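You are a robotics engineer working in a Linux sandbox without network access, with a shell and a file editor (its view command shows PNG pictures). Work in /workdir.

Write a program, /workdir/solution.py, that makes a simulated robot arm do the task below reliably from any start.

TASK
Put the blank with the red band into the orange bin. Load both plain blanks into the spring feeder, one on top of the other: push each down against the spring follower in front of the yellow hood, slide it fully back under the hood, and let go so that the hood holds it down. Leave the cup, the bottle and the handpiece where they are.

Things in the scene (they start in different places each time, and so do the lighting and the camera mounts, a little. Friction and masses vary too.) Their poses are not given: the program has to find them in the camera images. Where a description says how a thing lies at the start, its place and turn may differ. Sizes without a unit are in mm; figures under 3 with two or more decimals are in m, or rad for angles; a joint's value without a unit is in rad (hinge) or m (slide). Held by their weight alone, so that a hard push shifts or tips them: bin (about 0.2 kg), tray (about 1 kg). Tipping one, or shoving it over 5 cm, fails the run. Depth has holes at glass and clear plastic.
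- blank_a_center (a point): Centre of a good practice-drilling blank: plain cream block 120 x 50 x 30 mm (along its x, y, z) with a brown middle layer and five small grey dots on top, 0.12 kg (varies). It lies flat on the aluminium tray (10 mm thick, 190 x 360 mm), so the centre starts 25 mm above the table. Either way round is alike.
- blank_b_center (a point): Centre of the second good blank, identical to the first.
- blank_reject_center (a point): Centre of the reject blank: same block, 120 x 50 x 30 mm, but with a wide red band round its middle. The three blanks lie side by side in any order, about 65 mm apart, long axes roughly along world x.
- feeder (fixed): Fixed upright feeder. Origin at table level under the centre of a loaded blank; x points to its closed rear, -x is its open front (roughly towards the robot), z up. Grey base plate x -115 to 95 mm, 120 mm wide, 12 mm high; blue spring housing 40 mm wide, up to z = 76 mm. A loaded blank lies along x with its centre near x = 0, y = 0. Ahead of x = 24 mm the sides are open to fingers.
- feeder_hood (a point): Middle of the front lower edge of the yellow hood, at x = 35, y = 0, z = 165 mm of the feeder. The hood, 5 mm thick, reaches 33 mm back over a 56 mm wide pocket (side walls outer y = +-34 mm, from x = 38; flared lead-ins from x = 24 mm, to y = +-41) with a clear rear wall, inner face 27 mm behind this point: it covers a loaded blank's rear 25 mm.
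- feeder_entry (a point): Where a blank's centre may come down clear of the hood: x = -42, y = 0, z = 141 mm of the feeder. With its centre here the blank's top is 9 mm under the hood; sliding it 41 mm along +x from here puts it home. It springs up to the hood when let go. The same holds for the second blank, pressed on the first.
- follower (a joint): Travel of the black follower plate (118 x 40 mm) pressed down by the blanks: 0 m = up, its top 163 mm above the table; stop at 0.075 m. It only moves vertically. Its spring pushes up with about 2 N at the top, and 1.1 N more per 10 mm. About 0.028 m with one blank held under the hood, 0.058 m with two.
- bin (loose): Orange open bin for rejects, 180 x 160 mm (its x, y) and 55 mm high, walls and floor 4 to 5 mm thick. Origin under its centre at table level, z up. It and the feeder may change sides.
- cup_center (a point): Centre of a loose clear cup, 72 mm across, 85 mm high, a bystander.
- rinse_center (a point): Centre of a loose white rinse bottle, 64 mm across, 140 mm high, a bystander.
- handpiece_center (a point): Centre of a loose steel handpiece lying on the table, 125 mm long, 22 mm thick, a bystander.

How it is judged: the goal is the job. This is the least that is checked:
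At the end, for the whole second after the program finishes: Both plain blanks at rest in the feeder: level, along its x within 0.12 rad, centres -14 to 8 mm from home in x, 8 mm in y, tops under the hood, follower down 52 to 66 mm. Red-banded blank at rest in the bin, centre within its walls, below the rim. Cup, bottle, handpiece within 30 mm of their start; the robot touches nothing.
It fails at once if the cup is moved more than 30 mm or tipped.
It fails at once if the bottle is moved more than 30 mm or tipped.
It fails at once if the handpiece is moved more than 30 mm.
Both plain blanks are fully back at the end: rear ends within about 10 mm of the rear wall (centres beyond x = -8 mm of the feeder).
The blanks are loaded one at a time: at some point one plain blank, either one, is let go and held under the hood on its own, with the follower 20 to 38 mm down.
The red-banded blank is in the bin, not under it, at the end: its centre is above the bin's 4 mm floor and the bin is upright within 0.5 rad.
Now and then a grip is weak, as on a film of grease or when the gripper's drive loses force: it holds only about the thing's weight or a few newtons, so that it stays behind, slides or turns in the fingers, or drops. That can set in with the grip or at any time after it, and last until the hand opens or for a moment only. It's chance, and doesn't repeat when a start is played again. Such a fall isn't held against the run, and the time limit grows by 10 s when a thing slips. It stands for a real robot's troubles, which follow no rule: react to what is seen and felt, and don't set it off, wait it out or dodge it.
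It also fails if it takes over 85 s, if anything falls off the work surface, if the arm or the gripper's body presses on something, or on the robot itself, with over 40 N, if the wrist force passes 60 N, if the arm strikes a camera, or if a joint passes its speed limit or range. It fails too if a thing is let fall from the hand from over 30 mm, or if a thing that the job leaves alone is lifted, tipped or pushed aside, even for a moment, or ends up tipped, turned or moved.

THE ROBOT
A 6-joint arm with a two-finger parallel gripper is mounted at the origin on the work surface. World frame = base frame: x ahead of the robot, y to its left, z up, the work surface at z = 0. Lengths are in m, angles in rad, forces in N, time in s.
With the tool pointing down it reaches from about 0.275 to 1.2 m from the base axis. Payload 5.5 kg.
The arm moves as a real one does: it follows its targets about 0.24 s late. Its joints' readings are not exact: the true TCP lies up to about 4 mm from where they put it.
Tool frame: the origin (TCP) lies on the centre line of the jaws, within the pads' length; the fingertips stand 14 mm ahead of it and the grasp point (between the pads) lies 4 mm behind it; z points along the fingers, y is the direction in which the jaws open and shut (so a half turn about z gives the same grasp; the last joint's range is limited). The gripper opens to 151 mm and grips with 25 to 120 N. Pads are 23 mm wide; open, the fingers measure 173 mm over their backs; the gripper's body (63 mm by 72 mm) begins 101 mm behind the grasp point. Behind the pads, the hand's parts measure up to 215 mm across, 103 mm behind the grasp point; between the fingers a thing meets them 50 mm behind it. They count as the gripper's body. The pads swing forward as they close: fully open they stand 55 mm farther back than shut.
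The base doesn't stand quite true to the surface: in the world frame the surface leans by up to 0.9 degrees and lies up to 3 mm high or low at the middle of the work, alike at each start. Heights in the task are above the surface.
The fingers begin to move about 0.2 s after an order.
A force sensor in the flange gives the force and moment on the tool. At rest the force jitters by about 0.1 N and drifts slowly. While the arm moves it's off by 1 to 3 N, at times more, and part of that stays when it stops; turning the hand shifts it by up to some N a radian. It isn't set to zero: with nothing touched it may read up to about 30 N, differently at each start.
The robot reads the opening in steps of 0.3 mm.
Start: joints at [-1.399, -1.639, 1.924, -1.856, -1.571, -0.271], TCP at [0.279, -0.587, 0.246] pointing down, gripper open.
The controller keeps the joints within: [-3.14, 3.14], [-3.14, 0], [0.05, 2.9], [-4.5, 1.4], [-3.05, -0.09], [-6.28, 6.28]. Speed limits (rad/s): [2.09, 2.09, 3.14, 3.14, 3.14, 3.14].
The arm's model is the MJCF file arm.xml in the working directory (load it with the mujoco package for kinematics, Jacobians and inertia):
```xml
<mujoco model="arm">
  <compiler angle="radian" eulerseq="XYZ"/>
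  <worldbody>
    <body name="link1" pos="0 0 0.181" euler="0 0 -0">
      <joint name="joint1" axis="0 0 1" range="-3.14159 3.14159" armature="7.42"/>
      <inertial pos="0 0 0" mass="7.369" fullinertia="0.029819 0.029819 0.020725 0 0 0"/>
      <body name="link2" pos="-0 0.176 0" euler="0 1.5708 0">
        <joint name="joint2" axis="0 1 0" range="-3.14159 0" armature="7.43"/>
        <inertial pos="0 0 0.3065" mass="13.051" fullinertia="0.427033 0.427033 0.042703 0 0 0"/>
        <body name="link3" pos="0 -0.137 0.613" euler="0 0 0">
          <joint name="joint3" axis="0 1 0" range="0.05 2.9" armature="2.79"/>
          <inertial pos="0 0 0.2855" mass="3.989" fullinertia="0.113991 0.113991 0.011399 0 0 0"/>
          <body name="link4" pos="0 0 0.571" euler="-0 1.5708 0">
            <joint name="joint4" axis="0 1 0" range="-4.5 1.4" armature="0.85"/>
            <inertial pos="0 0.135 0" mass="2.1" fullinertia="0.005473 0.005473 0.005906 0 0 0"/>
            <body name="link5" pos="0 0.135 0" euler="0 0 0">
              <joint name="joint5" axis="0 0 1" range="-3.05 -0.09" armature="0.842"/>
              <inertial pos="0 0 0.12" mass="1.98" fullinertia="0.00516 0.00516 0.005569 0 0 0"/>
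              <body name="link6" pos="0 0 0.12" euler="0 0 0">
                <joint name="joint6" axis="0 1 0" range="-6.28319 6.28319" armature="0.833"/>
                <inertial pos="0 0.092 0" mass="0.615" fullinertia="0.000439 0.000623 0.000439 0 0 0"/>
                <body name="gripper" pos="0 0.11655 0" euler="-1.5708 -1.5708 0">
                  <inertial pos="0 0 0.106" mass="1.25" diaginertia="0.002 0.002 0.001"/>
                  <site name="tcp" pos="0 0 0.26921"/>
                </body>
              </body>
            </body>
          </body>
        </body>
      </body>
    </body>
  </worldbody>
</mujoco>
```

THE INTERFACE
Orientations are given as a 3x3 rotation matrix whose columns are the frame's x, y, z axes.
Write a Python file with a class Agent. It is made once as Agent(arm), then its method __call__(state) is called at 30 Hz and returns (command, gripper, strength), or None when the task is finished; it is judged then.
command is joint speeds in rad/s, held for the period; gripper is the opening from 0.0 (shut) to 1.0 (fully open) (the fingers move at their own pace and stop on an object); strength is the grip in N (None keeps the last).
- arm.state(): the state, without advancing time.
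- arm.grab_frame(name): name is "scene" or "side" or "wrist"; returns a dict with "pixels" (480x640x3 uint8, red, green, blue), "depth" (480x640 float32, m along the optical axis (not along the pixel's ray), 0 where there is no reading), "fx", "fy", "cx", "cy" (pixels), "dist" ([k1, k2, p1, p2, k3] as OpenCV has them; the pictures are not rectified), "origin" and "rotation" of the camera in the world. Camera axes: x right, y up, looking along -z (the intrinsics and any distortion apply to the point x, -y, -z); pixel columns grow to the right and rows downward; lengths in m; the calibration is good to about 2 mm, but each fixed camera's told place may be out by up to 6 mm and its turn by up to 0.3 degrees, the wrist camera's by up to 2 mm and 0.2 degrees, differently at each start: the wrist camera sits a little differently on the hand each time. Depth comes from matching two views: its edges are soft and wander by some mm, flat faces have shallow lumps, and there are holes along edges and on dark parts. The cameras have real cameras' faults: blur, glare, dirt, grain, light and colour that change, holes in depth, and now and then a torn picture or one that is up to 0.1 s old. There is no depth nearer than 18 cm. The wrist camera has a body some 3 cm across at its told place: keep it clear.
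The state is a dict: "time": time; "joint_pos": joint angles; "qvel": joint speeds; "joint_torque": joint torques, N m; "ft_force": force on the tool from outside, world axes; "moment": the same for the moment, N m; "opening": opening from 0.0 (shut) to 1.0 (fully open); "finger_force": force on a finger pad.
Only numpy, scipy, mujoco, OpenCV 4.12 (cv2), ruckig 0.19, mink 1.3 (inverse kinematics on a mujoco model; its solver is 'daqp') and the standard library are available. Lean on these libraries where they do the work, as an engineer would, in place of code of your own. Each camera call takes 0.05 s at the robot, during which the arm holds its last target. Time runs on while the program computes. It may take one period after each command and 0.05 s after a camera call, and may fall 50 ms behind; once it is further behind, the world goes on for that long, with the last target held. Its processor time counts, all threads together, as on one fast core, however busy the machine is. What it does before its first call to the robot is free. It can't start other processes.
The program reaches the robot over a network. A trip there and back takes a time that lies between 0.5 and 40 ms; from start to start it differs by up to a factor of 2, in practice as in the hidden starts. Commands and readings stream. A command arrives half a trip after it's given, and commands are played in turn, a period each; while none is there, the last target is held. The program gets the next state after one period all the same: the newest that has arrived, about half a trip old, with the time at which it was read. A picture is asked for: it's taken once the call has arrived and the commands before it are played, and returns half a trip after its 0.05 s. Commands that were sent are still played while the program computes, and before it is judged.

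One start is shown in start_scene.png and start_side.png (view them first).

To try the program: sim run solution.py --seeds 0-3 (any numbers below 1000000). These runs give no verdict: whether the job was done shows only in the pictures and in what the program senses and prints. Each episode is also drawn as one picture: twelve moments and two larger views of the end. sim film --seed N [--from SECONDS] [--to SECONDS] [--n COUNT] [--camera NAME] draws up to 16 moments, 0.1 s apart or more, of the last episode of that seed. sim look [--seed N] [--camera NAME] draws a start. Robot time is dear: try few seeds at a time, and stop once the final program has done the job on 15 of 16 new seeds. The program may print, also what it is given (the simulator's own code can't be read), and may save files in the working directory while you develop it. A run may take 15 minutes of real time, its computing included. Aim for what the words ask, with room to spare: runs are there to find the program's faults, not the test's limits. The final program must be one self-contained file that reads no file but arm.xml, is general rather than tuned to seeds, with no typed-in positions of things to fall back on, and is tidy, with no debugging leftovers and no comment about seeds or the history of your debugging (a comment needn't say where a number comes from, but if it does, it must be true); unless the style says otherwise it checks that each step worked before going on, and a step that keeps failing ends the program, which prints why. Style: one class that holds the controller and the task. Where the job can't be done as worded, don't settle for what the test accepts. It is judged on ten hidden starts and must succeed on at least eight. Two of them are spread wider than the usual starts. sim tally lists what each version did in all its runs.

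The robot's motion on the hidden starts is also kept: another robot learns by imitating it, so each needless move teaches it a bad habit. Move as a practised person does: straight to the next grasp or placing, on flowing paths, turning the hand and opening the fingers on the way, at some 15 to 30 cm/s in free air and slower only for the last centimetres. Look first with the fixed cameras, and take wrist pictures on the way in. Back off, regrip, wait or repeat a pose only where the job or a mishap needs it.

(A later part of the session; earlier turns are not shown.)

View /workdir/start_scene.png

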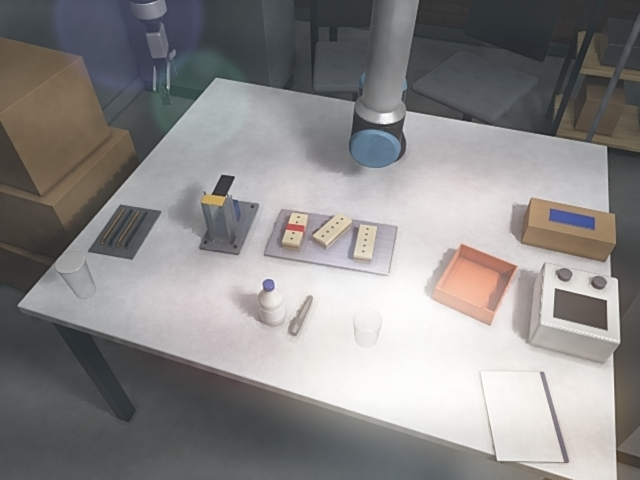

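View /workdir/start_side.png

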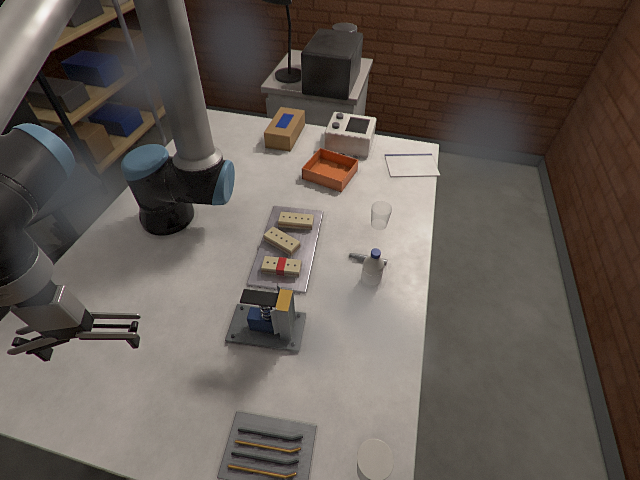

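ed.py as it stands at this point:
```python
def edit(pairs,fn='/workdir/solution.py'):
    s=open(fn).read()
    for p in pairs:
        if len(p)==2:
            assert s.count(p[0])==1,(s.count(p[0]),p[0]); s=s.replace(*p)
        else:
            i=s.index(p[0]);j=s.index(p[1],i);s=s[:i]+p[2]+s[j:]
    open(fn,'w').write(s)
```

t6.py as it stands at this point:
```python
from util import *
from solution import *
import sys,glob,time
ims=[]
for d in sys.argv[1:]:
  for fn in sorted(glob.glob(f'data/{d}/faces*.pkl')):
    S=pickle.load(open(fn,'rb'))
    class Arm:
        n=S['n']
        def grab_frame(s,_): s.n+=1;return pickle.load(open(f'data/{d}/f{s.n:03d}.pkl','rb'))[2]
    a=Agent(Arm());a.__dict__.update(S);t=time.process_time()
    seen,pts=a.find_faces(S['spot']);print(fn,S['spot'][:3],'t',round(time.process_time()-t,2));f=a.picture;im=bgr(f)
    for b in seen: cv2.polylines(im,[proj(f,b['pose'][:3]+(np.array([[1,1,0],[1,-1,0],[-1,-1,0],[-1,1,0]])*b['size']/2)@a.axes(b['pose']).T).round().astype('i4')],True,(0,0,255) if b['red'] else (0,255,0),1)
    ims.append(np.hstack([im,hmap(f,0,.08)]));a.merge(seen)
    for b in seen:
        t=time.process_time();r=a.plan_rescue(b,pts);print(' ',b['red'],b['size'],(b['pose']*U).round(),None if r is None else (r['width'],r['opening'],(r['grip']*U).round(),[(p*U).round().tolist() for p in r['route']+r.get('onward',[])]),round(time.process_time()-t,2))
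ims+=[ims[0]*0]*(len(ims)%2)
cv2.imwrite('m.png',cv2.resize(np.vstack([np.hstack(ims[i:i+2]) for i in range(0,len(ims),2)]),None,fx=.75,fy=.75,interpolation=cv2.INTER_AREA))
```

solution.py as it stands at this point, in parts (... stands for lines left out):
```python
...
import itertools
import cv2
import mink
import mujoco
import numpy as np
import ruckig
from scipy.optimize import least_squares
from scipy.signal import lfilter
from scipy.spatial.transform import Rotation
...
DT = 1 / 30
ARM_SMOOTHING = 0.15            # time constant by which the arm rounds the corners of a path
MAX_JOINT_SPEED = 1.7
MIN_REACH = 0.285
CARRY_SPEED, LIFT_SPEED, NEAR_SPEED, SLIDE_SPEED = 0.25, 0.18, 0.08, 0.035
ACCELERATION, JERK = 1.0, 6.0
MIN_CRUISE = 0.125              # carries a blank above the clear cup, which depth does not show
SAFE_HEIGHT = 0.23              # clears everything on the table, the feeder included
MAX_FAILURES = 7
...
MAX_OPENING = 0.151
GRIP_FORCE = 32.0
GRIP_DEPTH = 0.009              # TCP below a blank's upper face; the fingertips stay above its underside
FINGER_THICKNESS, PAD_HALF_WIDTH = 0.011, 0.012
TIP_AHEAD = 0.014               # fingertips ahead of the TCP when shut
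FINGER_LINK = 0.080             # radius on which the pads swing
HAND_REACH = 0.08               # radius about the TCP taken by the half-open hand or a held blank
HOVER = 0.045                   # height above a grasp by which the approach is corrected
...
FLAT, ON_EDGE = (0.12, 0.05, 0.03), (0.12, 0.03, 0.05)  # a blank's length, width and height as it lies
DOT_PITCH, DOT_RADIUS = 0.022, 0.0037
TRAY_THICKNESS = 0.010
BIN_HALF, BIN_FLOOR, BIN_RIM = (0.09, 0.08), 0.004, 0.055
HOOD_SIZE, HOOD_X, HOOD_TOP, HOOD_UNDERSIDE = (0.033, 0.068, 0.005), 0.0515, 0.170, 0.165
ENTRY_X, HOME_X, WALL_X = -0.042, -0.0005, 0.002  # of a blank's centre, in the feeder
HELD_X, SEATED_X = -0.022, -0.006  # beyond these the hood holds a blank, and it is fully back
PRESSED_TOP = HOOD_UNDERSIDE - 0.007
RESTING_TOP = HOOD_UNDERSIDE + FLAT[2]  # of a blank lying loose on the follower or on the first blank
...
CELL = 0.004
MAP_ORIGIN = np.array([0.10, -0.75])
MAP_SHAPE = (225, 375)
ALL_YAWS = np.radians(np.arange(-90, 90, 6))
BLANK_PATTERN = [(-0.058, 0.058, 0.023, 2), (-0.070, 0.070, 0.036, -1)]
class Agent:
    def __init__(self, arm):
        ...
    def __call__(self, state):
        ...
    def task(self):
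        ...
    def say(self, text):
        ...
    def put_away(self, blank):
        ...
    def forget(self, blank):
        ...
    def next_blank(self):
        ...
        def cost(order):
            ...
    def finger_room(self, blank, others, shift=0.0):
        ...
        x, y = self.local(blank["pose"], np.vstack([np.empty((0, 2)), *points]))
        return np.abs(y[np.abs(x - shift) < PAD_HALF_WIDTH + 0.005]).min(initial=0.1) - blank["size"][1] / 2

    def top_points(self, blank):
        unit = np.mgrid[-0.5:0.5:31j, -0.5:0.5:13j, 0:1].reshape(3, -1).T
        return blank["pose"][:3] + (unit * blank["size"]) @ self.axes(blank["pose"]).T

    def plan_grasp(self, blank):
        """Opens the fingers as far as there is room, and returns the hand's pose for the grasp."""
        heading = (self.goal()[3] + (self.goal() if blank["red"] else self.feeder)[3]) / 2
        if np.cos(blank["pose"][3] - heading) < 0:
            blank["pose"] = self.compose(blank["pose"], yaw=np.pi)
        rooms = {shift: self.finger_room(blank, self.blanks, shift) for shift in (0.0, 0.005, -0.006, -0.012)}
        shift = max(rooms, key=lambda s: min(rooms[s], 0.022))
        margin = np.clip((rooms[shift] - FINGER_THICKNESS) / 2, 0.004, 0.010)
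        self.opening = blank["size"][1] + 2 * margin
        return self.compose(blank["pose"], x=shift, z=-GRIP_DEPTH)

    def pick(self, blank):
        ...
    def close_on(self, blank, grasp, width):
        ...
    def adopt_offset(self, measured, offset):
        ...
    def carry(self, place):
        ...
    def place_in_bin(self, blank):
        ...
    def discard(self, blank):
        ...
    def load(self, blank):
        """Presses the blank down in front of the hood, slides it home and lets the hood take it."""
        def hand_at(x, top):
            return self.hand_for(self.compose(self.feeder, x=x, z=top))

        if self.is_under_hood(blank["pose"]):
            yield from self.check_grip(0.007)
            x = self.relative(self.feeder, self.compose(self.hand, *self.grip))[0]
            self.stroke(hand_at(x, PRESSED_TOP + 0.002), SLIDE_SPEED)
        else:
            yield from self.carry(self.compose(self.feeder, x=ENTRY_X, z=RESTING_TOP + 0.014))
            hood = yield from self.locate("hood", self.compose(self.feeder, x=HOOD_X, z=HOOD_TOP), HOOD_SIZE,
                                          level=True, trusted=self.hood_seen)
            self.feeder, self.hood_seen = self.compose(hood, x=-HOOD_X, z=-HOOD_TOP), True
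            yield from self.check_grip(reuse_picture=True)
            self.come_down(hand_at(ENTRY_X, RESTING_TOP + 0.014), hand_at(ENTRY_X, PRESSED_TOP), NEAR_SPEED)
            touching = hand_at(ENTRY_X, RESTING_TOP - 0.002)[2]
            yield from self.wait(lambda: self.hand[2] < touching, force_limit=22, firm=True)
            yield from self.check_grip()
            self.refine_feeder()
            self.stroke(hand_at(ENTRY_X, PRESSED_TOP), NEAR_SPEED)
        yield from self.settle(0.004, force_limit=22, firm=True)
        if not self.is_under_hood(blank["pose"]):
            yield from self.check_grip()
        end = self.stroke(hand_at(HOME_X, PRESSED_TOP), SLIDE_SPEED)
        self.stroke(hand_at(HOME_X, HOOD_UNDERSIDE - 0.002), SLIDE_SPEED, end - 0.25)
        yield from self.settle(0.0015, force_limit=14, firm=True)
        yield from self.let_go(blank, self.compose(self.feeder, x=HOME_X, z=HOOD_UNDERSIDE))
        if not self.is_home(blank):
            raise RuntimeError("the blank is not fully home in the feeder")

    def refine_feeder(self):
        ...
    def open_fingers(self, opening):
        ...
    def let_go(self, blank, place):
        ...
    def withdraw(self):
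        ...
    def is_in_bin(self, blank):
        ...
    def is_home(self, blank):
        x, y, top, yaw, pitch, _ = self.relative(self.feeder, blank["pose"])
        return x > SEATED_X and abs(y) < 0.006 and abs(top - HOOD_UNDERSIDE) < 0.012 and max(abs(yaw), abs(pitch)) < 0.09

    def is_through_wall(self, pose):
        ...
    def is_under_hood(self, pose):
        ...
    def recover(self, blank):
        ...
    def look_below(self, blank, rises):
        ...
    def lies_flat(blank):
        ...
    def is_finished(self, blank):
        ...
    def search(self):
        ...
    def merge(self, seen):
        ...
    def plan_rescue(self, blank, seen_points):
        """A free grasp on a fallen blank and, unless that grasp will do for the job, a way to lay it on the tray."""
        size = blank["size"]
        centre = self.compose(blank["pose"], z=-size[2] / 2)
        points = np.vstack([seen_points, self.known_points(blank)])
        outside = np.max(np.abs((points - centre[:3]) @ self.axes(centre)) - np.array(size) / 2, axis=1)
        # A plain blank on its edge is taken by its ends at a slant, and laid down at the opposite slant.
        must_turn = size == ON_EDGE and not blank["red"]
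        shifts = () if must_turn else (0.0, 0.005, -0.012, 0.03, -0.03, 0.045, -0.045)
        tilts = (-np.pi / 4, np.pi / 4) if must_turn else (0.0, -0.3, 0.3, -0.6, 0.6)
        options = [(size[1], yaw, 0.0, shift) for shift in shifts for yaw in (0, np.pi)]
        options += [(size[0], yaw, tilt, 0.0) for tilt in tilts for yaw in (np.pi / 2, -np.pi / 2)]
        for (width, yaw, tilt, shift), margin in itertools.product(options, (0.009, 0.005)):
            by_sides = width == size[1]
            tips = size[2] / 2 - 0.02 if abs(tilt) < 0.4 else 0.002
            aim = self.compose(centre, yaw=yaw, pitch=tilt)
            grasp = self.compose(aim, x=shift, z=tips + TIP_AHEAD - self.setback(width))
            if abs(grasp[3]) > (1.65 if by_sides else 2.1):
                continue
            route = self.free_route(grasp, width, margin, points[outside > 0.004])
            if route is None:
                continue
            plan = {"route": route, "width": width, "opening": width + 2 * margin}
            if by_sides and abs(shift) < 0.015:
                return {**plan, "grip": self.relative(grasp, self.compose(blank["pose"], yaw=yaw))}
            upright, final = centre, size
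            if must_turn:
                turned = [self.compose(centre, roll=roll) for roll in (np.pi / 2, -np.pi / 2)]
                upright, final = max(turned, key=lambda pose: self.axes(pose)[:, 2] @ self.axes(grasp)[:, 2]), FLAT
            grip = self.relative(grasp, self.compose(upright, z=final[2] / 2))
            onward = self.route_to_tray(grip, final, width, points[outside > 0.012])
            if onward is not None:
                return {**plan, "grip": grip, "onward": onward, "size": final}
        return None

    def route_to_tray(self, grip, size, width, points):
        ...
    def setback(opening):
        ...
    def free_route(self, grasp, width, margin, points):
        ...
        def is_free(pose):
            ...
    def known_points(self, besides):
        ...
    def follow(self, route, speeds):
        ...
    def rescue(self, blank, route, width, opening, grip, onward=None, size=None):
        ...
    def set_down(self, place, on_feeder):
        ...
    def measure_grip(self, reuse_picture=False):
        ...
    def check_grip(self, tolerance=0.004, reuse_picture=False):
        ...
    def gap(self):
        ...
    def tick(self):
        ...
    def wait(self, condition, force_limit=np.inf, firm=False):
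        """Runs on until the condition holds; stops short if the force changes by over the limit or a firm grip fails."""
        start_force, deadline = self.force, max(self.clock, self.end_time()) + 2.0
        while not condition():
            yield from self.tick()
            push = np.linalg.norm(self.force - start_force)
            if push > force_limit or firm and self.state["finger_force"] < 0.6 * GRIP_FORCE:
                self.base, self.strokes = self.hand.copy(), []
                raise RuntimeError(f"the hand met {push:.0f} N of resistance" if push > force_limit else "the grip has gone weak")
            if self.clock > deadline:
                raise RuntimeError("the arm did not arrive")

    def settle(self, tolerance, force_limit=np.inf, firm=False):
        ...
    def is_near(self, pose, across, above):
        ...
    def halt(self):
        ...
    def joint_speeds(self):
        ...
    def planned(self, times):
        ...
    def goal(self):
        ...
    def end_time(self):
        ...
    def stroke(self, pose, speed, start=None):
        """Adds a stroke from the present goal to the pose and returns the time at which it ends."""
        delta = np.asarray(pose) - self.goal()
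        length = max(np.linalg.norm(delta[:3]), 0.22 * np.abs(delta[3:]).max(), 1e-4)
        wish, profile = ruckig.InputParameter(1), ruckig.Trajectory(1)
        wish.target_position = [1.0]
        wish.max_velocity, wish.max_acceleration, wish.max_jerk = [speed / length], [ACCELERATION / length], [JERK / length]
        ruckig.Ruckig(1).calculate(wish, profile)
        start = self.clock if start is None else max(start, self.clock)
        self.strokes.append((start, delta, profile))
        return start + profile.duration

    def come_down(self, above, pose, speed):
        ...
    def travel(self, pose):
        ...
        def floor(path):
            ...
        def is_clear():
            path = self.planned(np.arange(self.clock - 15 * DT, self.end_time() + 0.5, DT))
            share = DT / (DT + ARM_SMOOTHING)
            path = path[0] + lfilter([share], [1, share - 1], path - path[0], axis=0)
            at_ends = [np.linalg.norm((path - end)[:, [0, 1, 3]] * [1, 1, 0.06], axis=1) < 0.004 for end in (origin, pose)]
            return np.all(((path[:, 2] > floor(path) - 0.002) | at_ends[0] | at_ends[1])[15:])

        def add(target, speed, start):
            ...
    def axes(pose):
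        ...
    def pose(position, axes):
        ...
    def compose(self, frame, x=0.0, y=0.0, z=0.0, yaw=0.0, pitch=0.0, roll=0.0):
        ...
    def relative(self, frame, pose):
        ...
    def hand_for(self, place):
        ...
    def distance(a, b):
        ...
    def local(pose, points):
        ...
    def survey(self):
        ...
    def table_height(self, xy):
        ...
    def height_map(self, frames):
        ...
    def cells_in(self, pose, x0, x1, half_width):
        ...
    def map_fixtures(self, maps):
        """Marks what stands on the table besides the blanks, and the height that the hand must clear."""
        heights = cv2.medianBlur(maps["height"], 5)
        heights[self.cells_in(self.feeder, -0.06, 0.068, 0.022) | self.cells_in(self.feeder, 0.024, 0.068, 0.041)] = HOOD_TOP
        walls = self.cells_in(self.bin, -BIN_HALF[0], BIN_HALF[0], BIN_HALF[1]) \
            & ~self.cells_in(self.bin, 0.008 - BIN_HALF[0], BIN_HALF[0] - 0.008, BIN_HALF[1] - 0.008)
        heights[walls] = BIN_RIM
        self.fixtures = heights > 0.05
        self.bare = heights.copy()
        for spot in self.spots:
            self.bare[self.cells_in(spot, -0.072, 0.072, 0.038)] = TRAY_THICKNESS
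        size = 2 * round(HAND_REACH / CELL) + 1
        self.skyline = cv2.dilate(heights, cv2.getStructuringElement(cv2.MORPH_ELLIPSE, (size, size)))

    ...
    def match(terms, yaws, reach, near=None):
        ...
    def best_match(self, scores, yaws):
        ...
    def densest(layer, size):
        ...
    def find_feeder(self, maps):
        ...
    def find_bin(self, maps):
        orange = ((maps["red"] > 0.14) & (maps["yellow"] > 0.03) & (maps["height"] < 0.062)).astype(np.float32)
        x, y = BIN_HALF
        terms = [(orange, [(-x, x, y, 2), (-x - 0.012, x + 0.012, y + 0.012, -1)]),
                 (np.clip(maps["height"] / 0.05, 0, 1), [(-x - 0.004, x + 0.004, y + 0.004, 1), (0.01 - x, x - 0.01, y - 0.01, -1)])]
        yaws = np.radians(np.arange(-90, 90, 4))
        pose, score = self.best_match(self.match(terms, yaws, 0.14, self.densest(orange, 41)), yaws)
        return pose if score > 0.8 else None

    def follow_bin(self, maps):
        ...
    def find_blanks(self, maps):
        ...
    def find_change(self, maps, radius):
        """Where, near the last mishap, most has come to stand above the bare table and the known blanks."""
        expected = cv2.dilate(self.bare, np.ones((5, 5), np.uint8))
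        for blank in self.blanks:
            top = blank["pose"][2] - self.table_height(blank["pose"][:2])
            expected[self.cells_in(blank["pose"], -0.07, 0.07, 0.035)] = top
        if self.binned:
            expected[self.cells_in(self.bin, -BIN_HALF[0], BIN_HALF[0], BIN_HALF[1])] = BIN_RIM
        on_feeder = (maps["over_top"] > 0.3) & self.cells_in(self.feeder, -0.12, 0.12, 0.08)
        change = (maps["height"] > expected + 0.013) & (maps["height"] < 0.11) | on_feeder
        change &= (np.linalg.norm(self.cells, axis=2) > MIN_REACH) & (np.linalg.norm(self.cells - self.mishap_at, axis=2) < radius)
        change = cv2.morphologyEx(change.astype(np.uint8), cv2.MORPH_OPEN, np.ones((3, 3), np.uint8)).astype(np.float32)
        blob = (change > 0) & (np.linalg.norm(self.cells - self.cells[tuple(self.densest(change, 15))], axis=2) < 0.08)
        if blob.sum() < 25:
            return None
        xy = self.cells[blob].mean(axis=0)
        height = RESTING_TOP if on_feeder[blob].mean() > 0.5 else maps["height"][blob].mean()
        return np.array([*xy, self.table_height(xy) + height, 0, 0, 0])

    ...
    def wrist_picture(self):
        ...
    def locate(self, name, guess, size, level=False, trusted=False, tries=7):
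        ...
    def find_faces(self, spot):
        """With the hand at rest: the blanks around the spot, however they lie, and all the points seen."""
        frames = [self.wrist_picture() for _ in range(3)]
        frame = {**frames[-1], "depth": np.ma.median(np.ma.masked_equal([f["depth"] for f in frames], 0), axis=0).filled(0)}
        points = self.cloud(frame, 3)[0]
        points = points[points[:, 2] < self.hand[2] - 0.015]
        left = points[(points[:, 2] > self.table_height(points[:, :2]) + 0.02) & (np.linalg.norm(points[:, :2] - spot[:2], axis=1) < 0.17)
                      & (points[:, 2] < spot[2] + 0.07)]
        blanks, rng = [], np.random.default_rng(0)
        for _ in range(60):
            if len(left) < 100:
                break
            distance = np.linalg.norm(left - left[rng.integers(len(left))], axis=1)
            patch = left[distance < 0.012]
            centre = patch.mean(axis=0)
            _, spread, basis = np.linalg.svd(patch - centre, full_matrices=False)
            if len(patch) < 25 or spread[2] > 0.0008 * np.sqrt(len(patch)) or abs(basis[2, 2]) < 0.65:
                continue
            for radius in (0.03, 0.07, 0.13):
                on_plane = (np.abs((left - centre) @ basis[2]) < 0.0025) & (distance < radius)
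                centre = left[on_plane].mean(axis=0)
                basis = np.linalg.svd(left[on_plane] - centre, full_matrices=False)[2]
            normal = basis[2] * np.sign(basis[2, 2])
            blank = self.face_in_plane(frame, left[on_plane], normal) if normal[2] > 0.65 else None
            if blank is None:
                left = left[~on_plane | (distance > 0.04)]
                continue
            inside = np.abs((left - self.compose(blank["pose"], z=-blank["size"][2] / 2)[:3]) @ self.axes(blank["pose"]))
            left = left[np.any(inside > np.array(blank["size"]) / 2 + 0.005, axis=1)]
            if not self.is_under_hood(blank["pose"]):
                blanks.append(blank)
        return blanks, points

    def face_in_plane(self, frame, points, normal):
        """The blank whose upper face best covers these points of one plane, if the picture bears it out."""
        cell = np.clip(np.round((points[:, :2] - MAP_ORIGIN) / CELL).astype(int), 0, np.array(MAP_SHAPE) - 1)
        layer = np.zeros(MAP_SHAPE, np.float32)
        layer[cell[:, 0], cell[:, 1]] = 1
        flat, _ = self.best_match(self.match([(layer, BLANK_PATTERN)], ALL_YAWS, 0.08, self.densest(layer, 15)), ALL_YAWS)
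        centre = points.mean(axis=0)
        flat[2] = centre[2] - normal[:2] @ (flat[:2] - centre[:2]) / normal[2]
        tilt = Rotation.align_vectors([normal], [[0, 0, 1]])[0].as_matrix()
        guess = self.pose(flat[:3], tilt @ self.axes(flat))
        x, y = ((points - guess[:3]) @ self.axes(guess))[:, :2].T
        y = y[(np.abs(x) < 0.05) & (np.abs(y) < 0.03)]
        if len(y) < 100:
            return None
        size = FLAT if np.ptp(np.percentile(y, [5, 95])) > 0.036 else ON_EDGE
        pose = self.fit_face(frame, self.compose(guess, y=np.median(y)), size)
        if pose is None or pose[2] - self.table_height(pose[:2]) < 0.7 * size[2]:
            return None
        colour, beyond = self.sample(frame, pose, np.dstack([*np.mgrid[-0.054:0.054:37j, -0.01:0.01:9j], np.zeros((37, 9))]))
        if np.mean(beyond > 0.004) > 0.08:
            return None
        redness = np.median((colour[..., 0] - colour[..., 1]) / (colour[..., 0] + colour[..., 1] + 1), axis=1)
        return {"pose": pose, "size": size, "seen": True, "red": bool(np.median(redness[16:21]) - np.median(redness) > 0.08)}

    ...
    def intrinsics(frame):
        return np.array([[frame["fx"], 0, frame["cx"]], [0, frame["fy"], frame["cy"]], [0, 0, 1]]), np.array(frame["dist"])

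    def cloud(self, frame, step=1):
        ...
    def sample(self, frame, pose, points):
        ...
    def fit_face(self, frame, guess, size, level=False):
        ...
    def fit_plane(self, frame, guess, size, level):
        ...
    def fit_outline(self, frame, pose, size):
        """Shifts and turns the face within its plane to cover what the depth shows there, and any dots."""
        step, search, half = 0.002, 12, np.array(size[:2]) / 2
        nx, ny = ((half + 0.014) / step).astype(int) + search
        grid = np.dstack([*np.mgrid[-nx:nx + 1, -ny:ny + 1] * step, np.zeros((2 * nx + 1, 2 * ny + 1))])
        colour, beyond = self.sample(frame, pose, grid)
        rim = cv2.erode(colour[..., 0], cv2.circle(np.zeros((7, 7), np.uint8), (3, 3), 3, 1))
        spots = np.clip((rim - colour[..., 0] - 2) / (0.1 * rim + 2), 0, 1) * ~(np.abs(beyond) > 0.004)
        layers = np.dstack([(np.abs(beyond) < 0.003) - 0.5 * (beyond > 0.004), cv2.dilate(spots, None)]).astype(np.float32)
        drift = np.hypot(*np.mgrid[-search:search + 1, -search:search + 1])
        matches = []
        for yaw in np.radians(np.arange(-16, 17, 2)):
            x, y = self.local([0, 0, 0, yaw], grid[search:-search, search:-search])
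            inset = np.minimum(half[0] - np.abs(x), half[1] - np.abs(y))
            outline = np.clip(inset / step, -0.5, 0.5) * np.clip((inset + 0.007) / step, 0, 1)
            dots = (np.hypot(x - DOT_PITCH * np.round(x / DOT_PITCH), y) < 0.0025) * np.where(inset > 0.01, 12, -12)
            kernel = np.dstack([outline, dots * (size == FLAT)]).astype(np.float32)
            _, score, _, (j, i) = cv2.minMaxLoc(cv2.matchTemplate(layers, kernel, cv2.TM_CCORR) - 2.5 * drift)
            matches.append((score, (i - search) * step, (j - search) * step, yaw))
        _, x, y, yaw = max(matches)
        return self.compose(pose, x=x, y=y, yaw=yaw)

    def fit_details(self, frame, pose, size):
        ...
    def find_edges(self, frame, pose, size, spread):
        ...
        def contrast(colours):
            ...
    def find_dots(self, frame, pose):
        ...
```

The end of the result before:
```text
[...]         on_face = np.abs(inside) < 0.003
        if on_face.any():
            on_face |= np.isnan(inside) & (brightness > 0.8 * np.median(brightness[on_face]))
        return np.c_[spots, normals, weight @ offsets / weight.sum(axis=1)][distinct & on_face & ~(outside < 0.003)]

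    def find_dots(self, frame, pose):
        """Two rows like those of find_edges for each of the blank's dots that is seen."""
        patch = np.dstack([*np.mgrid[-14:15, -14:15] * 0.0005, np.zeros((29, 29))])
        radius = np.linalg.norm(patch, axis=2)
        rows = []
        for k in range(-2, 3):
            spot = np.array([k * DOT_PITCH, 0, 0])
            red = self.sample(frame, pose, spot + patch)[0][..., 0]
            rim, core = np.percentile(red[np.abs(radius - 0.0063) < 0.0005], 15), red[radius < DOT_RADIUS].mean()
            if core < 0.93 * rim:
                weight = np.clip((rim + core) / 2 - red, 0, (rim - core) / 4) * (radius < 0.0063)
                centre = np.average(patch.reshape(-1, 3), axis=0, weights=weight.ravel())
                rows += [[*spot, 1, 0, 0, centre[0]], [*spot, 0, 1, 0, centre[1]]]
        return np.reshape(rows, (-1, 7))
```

```bash
cd /workdir; python - <<'E'
from ed import edit
edit([
("        return x > SEATED_X and abs(y) < 0.006 and abs(top - HOOD_UNDERSIDE) < 0.012 and max(abs(yaw), abs(pitch)) < 0.09\n",
 "        aligned = abs(y) < 0.006 and max(abs(yaw), abs(pitch)) < 0.09\n        return aligned and x > SEATED_X and abs(top - HOOD_UNDERSIDE) < 0.012\n"),
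('"""Runs on until the condition holds; stops short if the force changes by over the limit or a firm grip fails."""','"""Runs until the condition holds; stops short if the force changes too much or a firm grip weakens."""'),
('''            if push > force_limit or firm and self.state["finger_force"] < 0.6 * GRIP_FORCE:
''','''            weak = firm and self.state["finger_force"] < 0.6 * GRIP_FORCE
            if weak or push > force_limit:
'''),
('f"the hand met {push:.0f} N of resistance" if push > force_limit else "the grip has gone weak"','"the grip has gone weak" if weak else f"the hand met {push:.0f} N of resistance"'),
("        wish.max_velocity, wish.max_acceleration, wish.max_jerk = [speed / length], [ACCELERATION / length], [JERK / length]\n",
 "        wish.max_velocity = [speed / length]\n        wish.max_acceleration, wish.max_jerk = [ACCELERATION / length], [JERK / length]\n"),
("            at_ends = [","\n        def add(",'''            off_ends = [np.linalg.norm((path - end)[:, [0, 1, 3]] * [1, 1, 0.06], axis=1) for end in (origin, pose)]
            return np.all(((path[:, 2] > floor(path) - 0.002) | (np.minimum(*off_ends) < 0.004))[15:])
'''),
("        heights[self.cells_in(self.feeder, -0.06, 0.068, 0.022) | self.cells_in(self.feeder, 0.024, 0.068, 0.041)] = HOOD_TOP\n",
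 "        heights[self.cells_in(self.feeder, -0.06, 0.024, 0.022)] = HOOD_TOP\n        heights[self.cells_in(self.feeder, 0.023, 0.068, 0.041)] = HOOD_TOP\n"),
("        terms = [(orange,","        yaws = np.radians(np.arange(-90, 90, 4))",'''        rim = [(-x - 0.004, x + 0.004, y + 0.004, 1), (0.01 - x, x - 0.01, y - 0.01, -1)]
        terms = [(orange, [(-x, x, y, 2), (-x - 0.012, x + 0.012, y + 0.012, -1)]),
                 (np.clip(maps["height"] / 0.05, 0, 1), rim)]
'''),
("        change &= (np.linalg.norm(self.cells, axis=2) > MIN_REACH) & (np.linalg.norm(self.cells - self.mishap_at, axis=2) < radius)\n",
 "        change &= np.linalg.norm(self.cells, axis=2) > MIN_REACH\n        change &= np.linalg.norm(self.cells - self.mishap_at, axis=2) < radius\n"),
('        frame = {**frames[-1], "depth"','        blanks, rng','''        depths = np.ma.masked_equal([frame["depth"] for frame in frames], 0)
        frame = {**frames[-1], "depth": np.ma.median(depths, axis=0).filled(0)}
        points = self.cloud(frame, 3)[0]
        points = points[points[:, 2] < self.hand[2] - 0.015]
        raised = (points[:, 2] > self.table_height(points[:, :2]) + 0.02) & (points[:, 2] < spot[2] + 0.07)
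        left = points[raised & (np.linalg.norm(points[:, :2] - spot[:2], axis=1) < 0.17)]
'''),
('            inside = np.abs((left','            if not self.is_under_hood','''            left = left[self.outside(blank, left) > 0.005]
'''),
('''        outside = np.max(np.abs((points - centre[:3]) @ self.axes(centre)) - np.array(size) / 2, axis=1)
''','''        outside = self.outside(blank, points)
'''),
('    def plan_grasp(self','''    def plan_grasp(self''','''    def outside(self, blank, points):
        """How far each point lies outside the blank."""
        half = np.array(blank["size"]) / 2
        local = (points - blank["pose"][:3]) @ self.axes(blank["pose"]) + [0, 0, half[2]]
        return np.max(np.abs(local) - half, axis=1)

'''),
("        flat, _ = self.best_match(self.match([(layer, BLANK_PATTERN)], ALL_YAWS, 0.08, self.densest(layer, 15)), ALL_YAWS)\n",
 "        scores = self.match([(layer, BLANK_PATTERN)], ALL_YAWS, 0.08, self.densest(layer, 15))\n        flat, _ = self.best_match(scores, ALL_YAWS)\n"),
("        colour, beyond = self.sample(frame, pose, np.dstack([*np.mgrid[-0.054:0.054:37j, -0.01:0.01:9j], np.zeros((37, 9))]))\n",
 "        strip = np.dstack([*np.mgrid[-0.054:0.054:37j, -0.01:0.01:9j], np.zeros((37, 9))])\n        colour, beyond = self.sample(frame, pose, strip)\n"),
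('''        return {"pose": pose, "size": size, "seen": True, "red": bool(np.median(redness[16:21]) - np.median(redness) > 0.08)}
''','''        red = bool(np.median(redness[16:21]) - np.median(redness) > 0.08)
        return {"pose": pose, "size": size, "seen": True, "red": red}
'''),
('''        return np.array([[frame["fx"], 0, frame["cx"]], [0, frame["fy"], frame["cy"]], [0, 0, 1]]), np.array(frame["dist"])
''','''        matrix = np.array([[frame["fx"], 0, frame["cx"]], [0, frame["fy"], frame["cy"]], [0, 0, 1]])
        return matrix, np.array(frame["dist"])
'''),
("        layers = np.dstack([(np.abs(beyond) < 0.003) - 0.5 * (beyond > 0.004), cv2.dilate(spots, None)]).astype(np.float32)\n",
 "        surface = (np.abs(beyond) < 0.003) - 0.5 * (beyond > 0.004)\n        layers = np.dstack([surface, cv2.dilate(spots, None)]).astype(np.float32)\n"),
])
E
awk 'length>120' solution.py; OMP_NUM_THREADS=1 python t6.py r9572873017 r9424163127 | cut -c1-120
(cat solution.py; cat <<'E'

import pickle,time
_B=Agent
class Agent(_B):
    def best_match(s,sc,y):
        r=super().best_match(sc,y);s.sc.append(round(float(r[1]),3));return r
    def height_map(s,fr): s.fr=fr;s.sc=[];s.k+=1;return super().height_map(fr)
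    def task(s):
        s.k=0
        try: yield from s.survey()
        except RuntimeError as e: print('FAIL',e)
        fn=f'/workdir/data/v{time.time_ns()%10**12}.pkl';pickle.dump(s.fr,open(fn,'wb'))
        m=s.height_map(s.fr) if 0 else None
        print('R',fn[14:],'tries',s.k,s.sc,'F',s.feeder[[0,1,3]].round(2),'B',s.bin[[0,1,3]].round(2),'room',[round(s.finger_room(b,s.blanks)*1e3) for b in s.blanks],'yaw',[round(b['pose'][3]*57) for b in s.blanks])
E
) > sv.py; sim run sv.py --seeds 100-129 | grep -E "R |FAIL|Error"
```

```text
data/r9572873017/faces25.pkl [ 0.4272 -0.4209  0.0476] t 0.11
  False (0.12, 0.03, 0.05) [ 445. -415.   56.   19.   -0.   -0.] (0.12, 0.13799999999999998, array([-11.,   0.,  22.,  9
data/r9424163127/faces30.pkl [ 0.5702 -0.1802  0.0216] t 0.11
  True (0.12, 0.05, 0.03) [ 567. -183.   26.   -4.   -0.   -0.] (0.12, 0.13799999999999998, array([ 8., -0., 23., 90.,  
data/r9424163127/faces37.pkl [ 0.5454 -0.0837  0.0318] t 0.12
  True (0.12, 0.05, 0.03) [548. -80.  36.   6.  -0.  -0.] (0.05, 0.068, array([ 0., -0., 10.,  0.,  0.,  0.]), [[548.0, 
data/r9424163127/faces8.pkl [0.5478 0.0404 0.0522] t 0.23
  False (0.12, 0.05, 0.03) [521. 157.  36.  16.  -0.   0.] (0.05, 0.068, array([ 0., -0., 10.,  0.,  0.,  0.]), [[521.0,
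  False (0.12, 0.05, 0.03) [561.  49.  66.  28.  -0.   0.] (0.05, 0.068, array([-0.,  0., 10.,  0.,  0., -0.]), [[561.0,
    R v772307089410.pkl tries 1 [2.185, 1.354, 0.021, 0.02, 0.019, 0.017] F [0.47 0.29 0.37] B [ 0.56 -0.43  0.17] room [67, 67, 57] yaw [6, -24, -36]
    R v772095380683.pkl tries 1 [2.257, 1.342, 0.022, 0.021, 0.019, 0.017] F [ 0.42 -0.44  0.  ] B [0.57 0.25 0.1 ] room [75, 44, 49] yaw [-12, -24, -42]
    R v772239525429.pkl tries 1 [2.218, 1.277, 0.02, 0.019, 0.019, 0.015] F [ 0.51 -0.35 -0.21] B [ 0.61  0.24 -0.1 ] room [75, 53, 44] yaw [30, -18, -6]
    R v772396086698.pkl tries 1 [1.505, 1.294, 0.021, 0.019, 0.019, 0.016] F [ 0.51  0.33 -0.31] B [ 0.6  -0.31 -0.03] room [73, 43, 43] yaw [-18, 6, 6]
    R v779490241364.pkl tries 1 [2.026, 1.321, 0.021, 0.02, 0.019, 0.015] F [0.49 0.43 0.  ] B [ 0.5  -0.4   0.24] room [41, 41, 69] yaw [0, -12, -6]
    R v780000733048.pkl tries 1 [2.287, 1.378, 0.022, 0.02, 0.02, 0.018] F [ 0.58 -0.38  0.16] B [ 0.46  0.36 -0.1 ] room [75, 57, 50] yaw [12, -36, -24]
    R v779337331563.pkl tries 1 [2.155, 1.381, 0.021, 0.021, 0.019, 0.018, 0.018] F [ 0.43 -0.22 -0.31] B [ 0.46  0.41 -0.17] room [41, 44, 58] yaw [-18, -36, -24]
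    R v780024040589.pkl tries 1 [2.145, 1.338, 0.021, 0.02, 0.018, 0.017] F [ 0.57 -0.35 -0.16] B [0.56 0.29 0.1 ] room [75, 55, 53] yaw [-6, -24, -12]
    R v785822350786.pkl tries 1 [2.171, 1.344, 0.02, 0.02, 0.018, 0.016] F [ 0.59 -0.2   0.1 ] B [0.43 0.34 0.1 ] room [33, 35, 33] yaw [-12, -12, -12]
    R v786188890908.pkl tries 1 [2.04, 1.367, 0.02, 0.02, 0.018, 0.017] F [ 0.58 -0.23  0.  ] B [0.58 0.43 0.17] room [75, 35, 75] yaw [-12, 18, 48]
    R v786983082500.pkl tries 1 [2.29, 1.43, 0.02, 0.019, 0.019, 0.017] F [0.47 0.44 0.26] B [ 0.48 -0.33 -0.03] room [57, 57, 57] yaw [-6, -6, 12]
    R v787053628390.pkl tries 1 [2.087, 1.239, 0.022, 0.021, 0.02, 0.019, 0.014] F [ 0.58 -0.37  0.21] B [0.63 0.33 0.17] room [51, 52, 61] yaw [-12, -6, -18]
    R v792893601819.pkl tries 1 [2.136, 1.336, 0.022, 0.022, 0.02, 0.016] F [ 0.62  0.29 -0.16] B [ 0.58 -0.37 -0.24] room [47, 52, 75] yaw [-6, -18, -6]
    R v793035540512.pkl tries 1 [2.231, 1.383, 0.021, 0.019, 0.019, 0.018, 0.015] F [0.53 0.38 0.21] B [ 0.53 -0.29 -0.17] room [24, 75, 40] yaw [-6, -42, 6]
    R v793867387701.pkl tries 1 [2.271, 1.402, 0.019, 0.019, 0.018, 0.015] F [0.59 0.32 0.26] B [ 0.48 -0.43 -0.1 ] room [46, 40, 41] yaw [-6, -6, -12]
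    R v793965936893.pkl tries 1 [2.14, 1.332, 0.023, 0.022, 0.021, 0.016] F [ 0.43 -0.41 -0.16] B [0.55 0.34 0.17] room [68, 68, 68] yaw [-6, 18, 18]
    R v799820263400.pkl tries 1 [2.072, 1.37, 0.022, 0.021, 0.021, 0.015] F [0.61 0.31 0.1 ] B [ 0.54 -0.4  -0.24] room [61, 47, 75] yaw [6, -12, -48]
    R v799688443285.pkl tries 1 [2.027, 1.332, 0.022, 0.021, 0.02, 0.016] F [0.56 0.27 0.26] B [ 0.49 -0.39 -0.24] room [54, 27, 70] yaw [12, 12, 30]
    R v800845651871.pkl tries 1 [1.712, 1.386, 0.021, 0.02, 0.019, 0.019] F [0.47 0.31 0.26] B [ 0.58 -0.36  0.03] room [29, 28, 48] yaw [-12, -6, -18]
    R v801019422406.pkl tries 1 [1.852, 1.331, 0.02, 0.019, 0.018, 0.018] F [ 0.41 -0.25  0.  ] B [0.42 0.4  0.24] room [45, 42, 42] yaw [-12, -18, -12]
    R v806408911555.pkl tries 1 [2.106, 1.343, 0.02, 0.02, 0.019, 0.017] F [ 0.4   0.39 -0.26] B [ 0.52 -0.35  0.24] room [58, 48, 60] yaw [42, 30, 54]
    R v806496381152.pkl tries 1 [2.217, 1.344, 0.022, 0.022, 0.021, 0.018] F [0.48 0.33 0.  ] B [ 0.58 -0.4   0.03] room [57, 31, 31] yaw [6, 18, 18]
    R v807648792233.pkl tries 1 [2.243, 1.374, 0.021, 0.02, 0.02, 0.019, 0.013] F [0.56 0.37 0.  ] B [ 0.6  -0.36  0.17] room [44, 48, 66] yaw [-30, -12, -36]
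    R v808267943495.pkl tries 1 [2.162, 1.43, 0.02, 0.02, 0.019, 0.017] F [ 0.56  0.33 -0.21] B [ 0.51 -0.43 -0.24] room [57, 58, 75] yaw [-36, -30, -30]
    R v813486977435.pkl tries 1 [2.271, 1.492, 0.019, 0.019, 0.018, 0.016] F [0.54 0.27 0.26] B [ 0.51 -0.39 -0.1 ] room [64, 53, 53] yaw [6, -6, -6]
    R v813256041873.pkl tries 1 [1.998, 1.322, 0.021, 0.02, 0.019, 0.017] F [ 0.54  0.21 -0.16] B [ 0.55 -0.41 -0.03] room [43, 39, 71] yaw [-12, -6, 6]
    R v814544867735.pkl tries 1 [2.326, 1.362, 0.02, 0.018, 0.018, 0.018, 0.018, 0.016] F [ 0.57 -0.38 -0.1 ] B [ 0.56  0.41 -0.1 ] room [58, 37, 47] yaw [12, 30, 42]
    R v814944749470.pkl tries 1 [2.143, 1.345, 0.02, 0.019, 0.018, 0.015] F [ 0.49 -0.34 -0.21] B [0.58 0.33 0.17] room [58, 60, 61] yaw [-24, 6, -6]
    R v819815284858.pkl tries 1 [2.186, 1.364, 0.022, 0.02, 0.02, 0.02, 0.018] F [ 0.56 -0.36  0.31] B [ 0.42  0.29 -0.1 ] room [75, 75, 75] yaw [-12, -12, -18]
    R v819639359356.pkl tries 1 [1.944, 1.248, 0.021, 0.019, 0.017, 0.017, 0.016] F [ 0.54 -0.39 -0.1 ] B [0.62 0.36 0.17] room [34, 36, 75] yaw [18, 24, 30]
```

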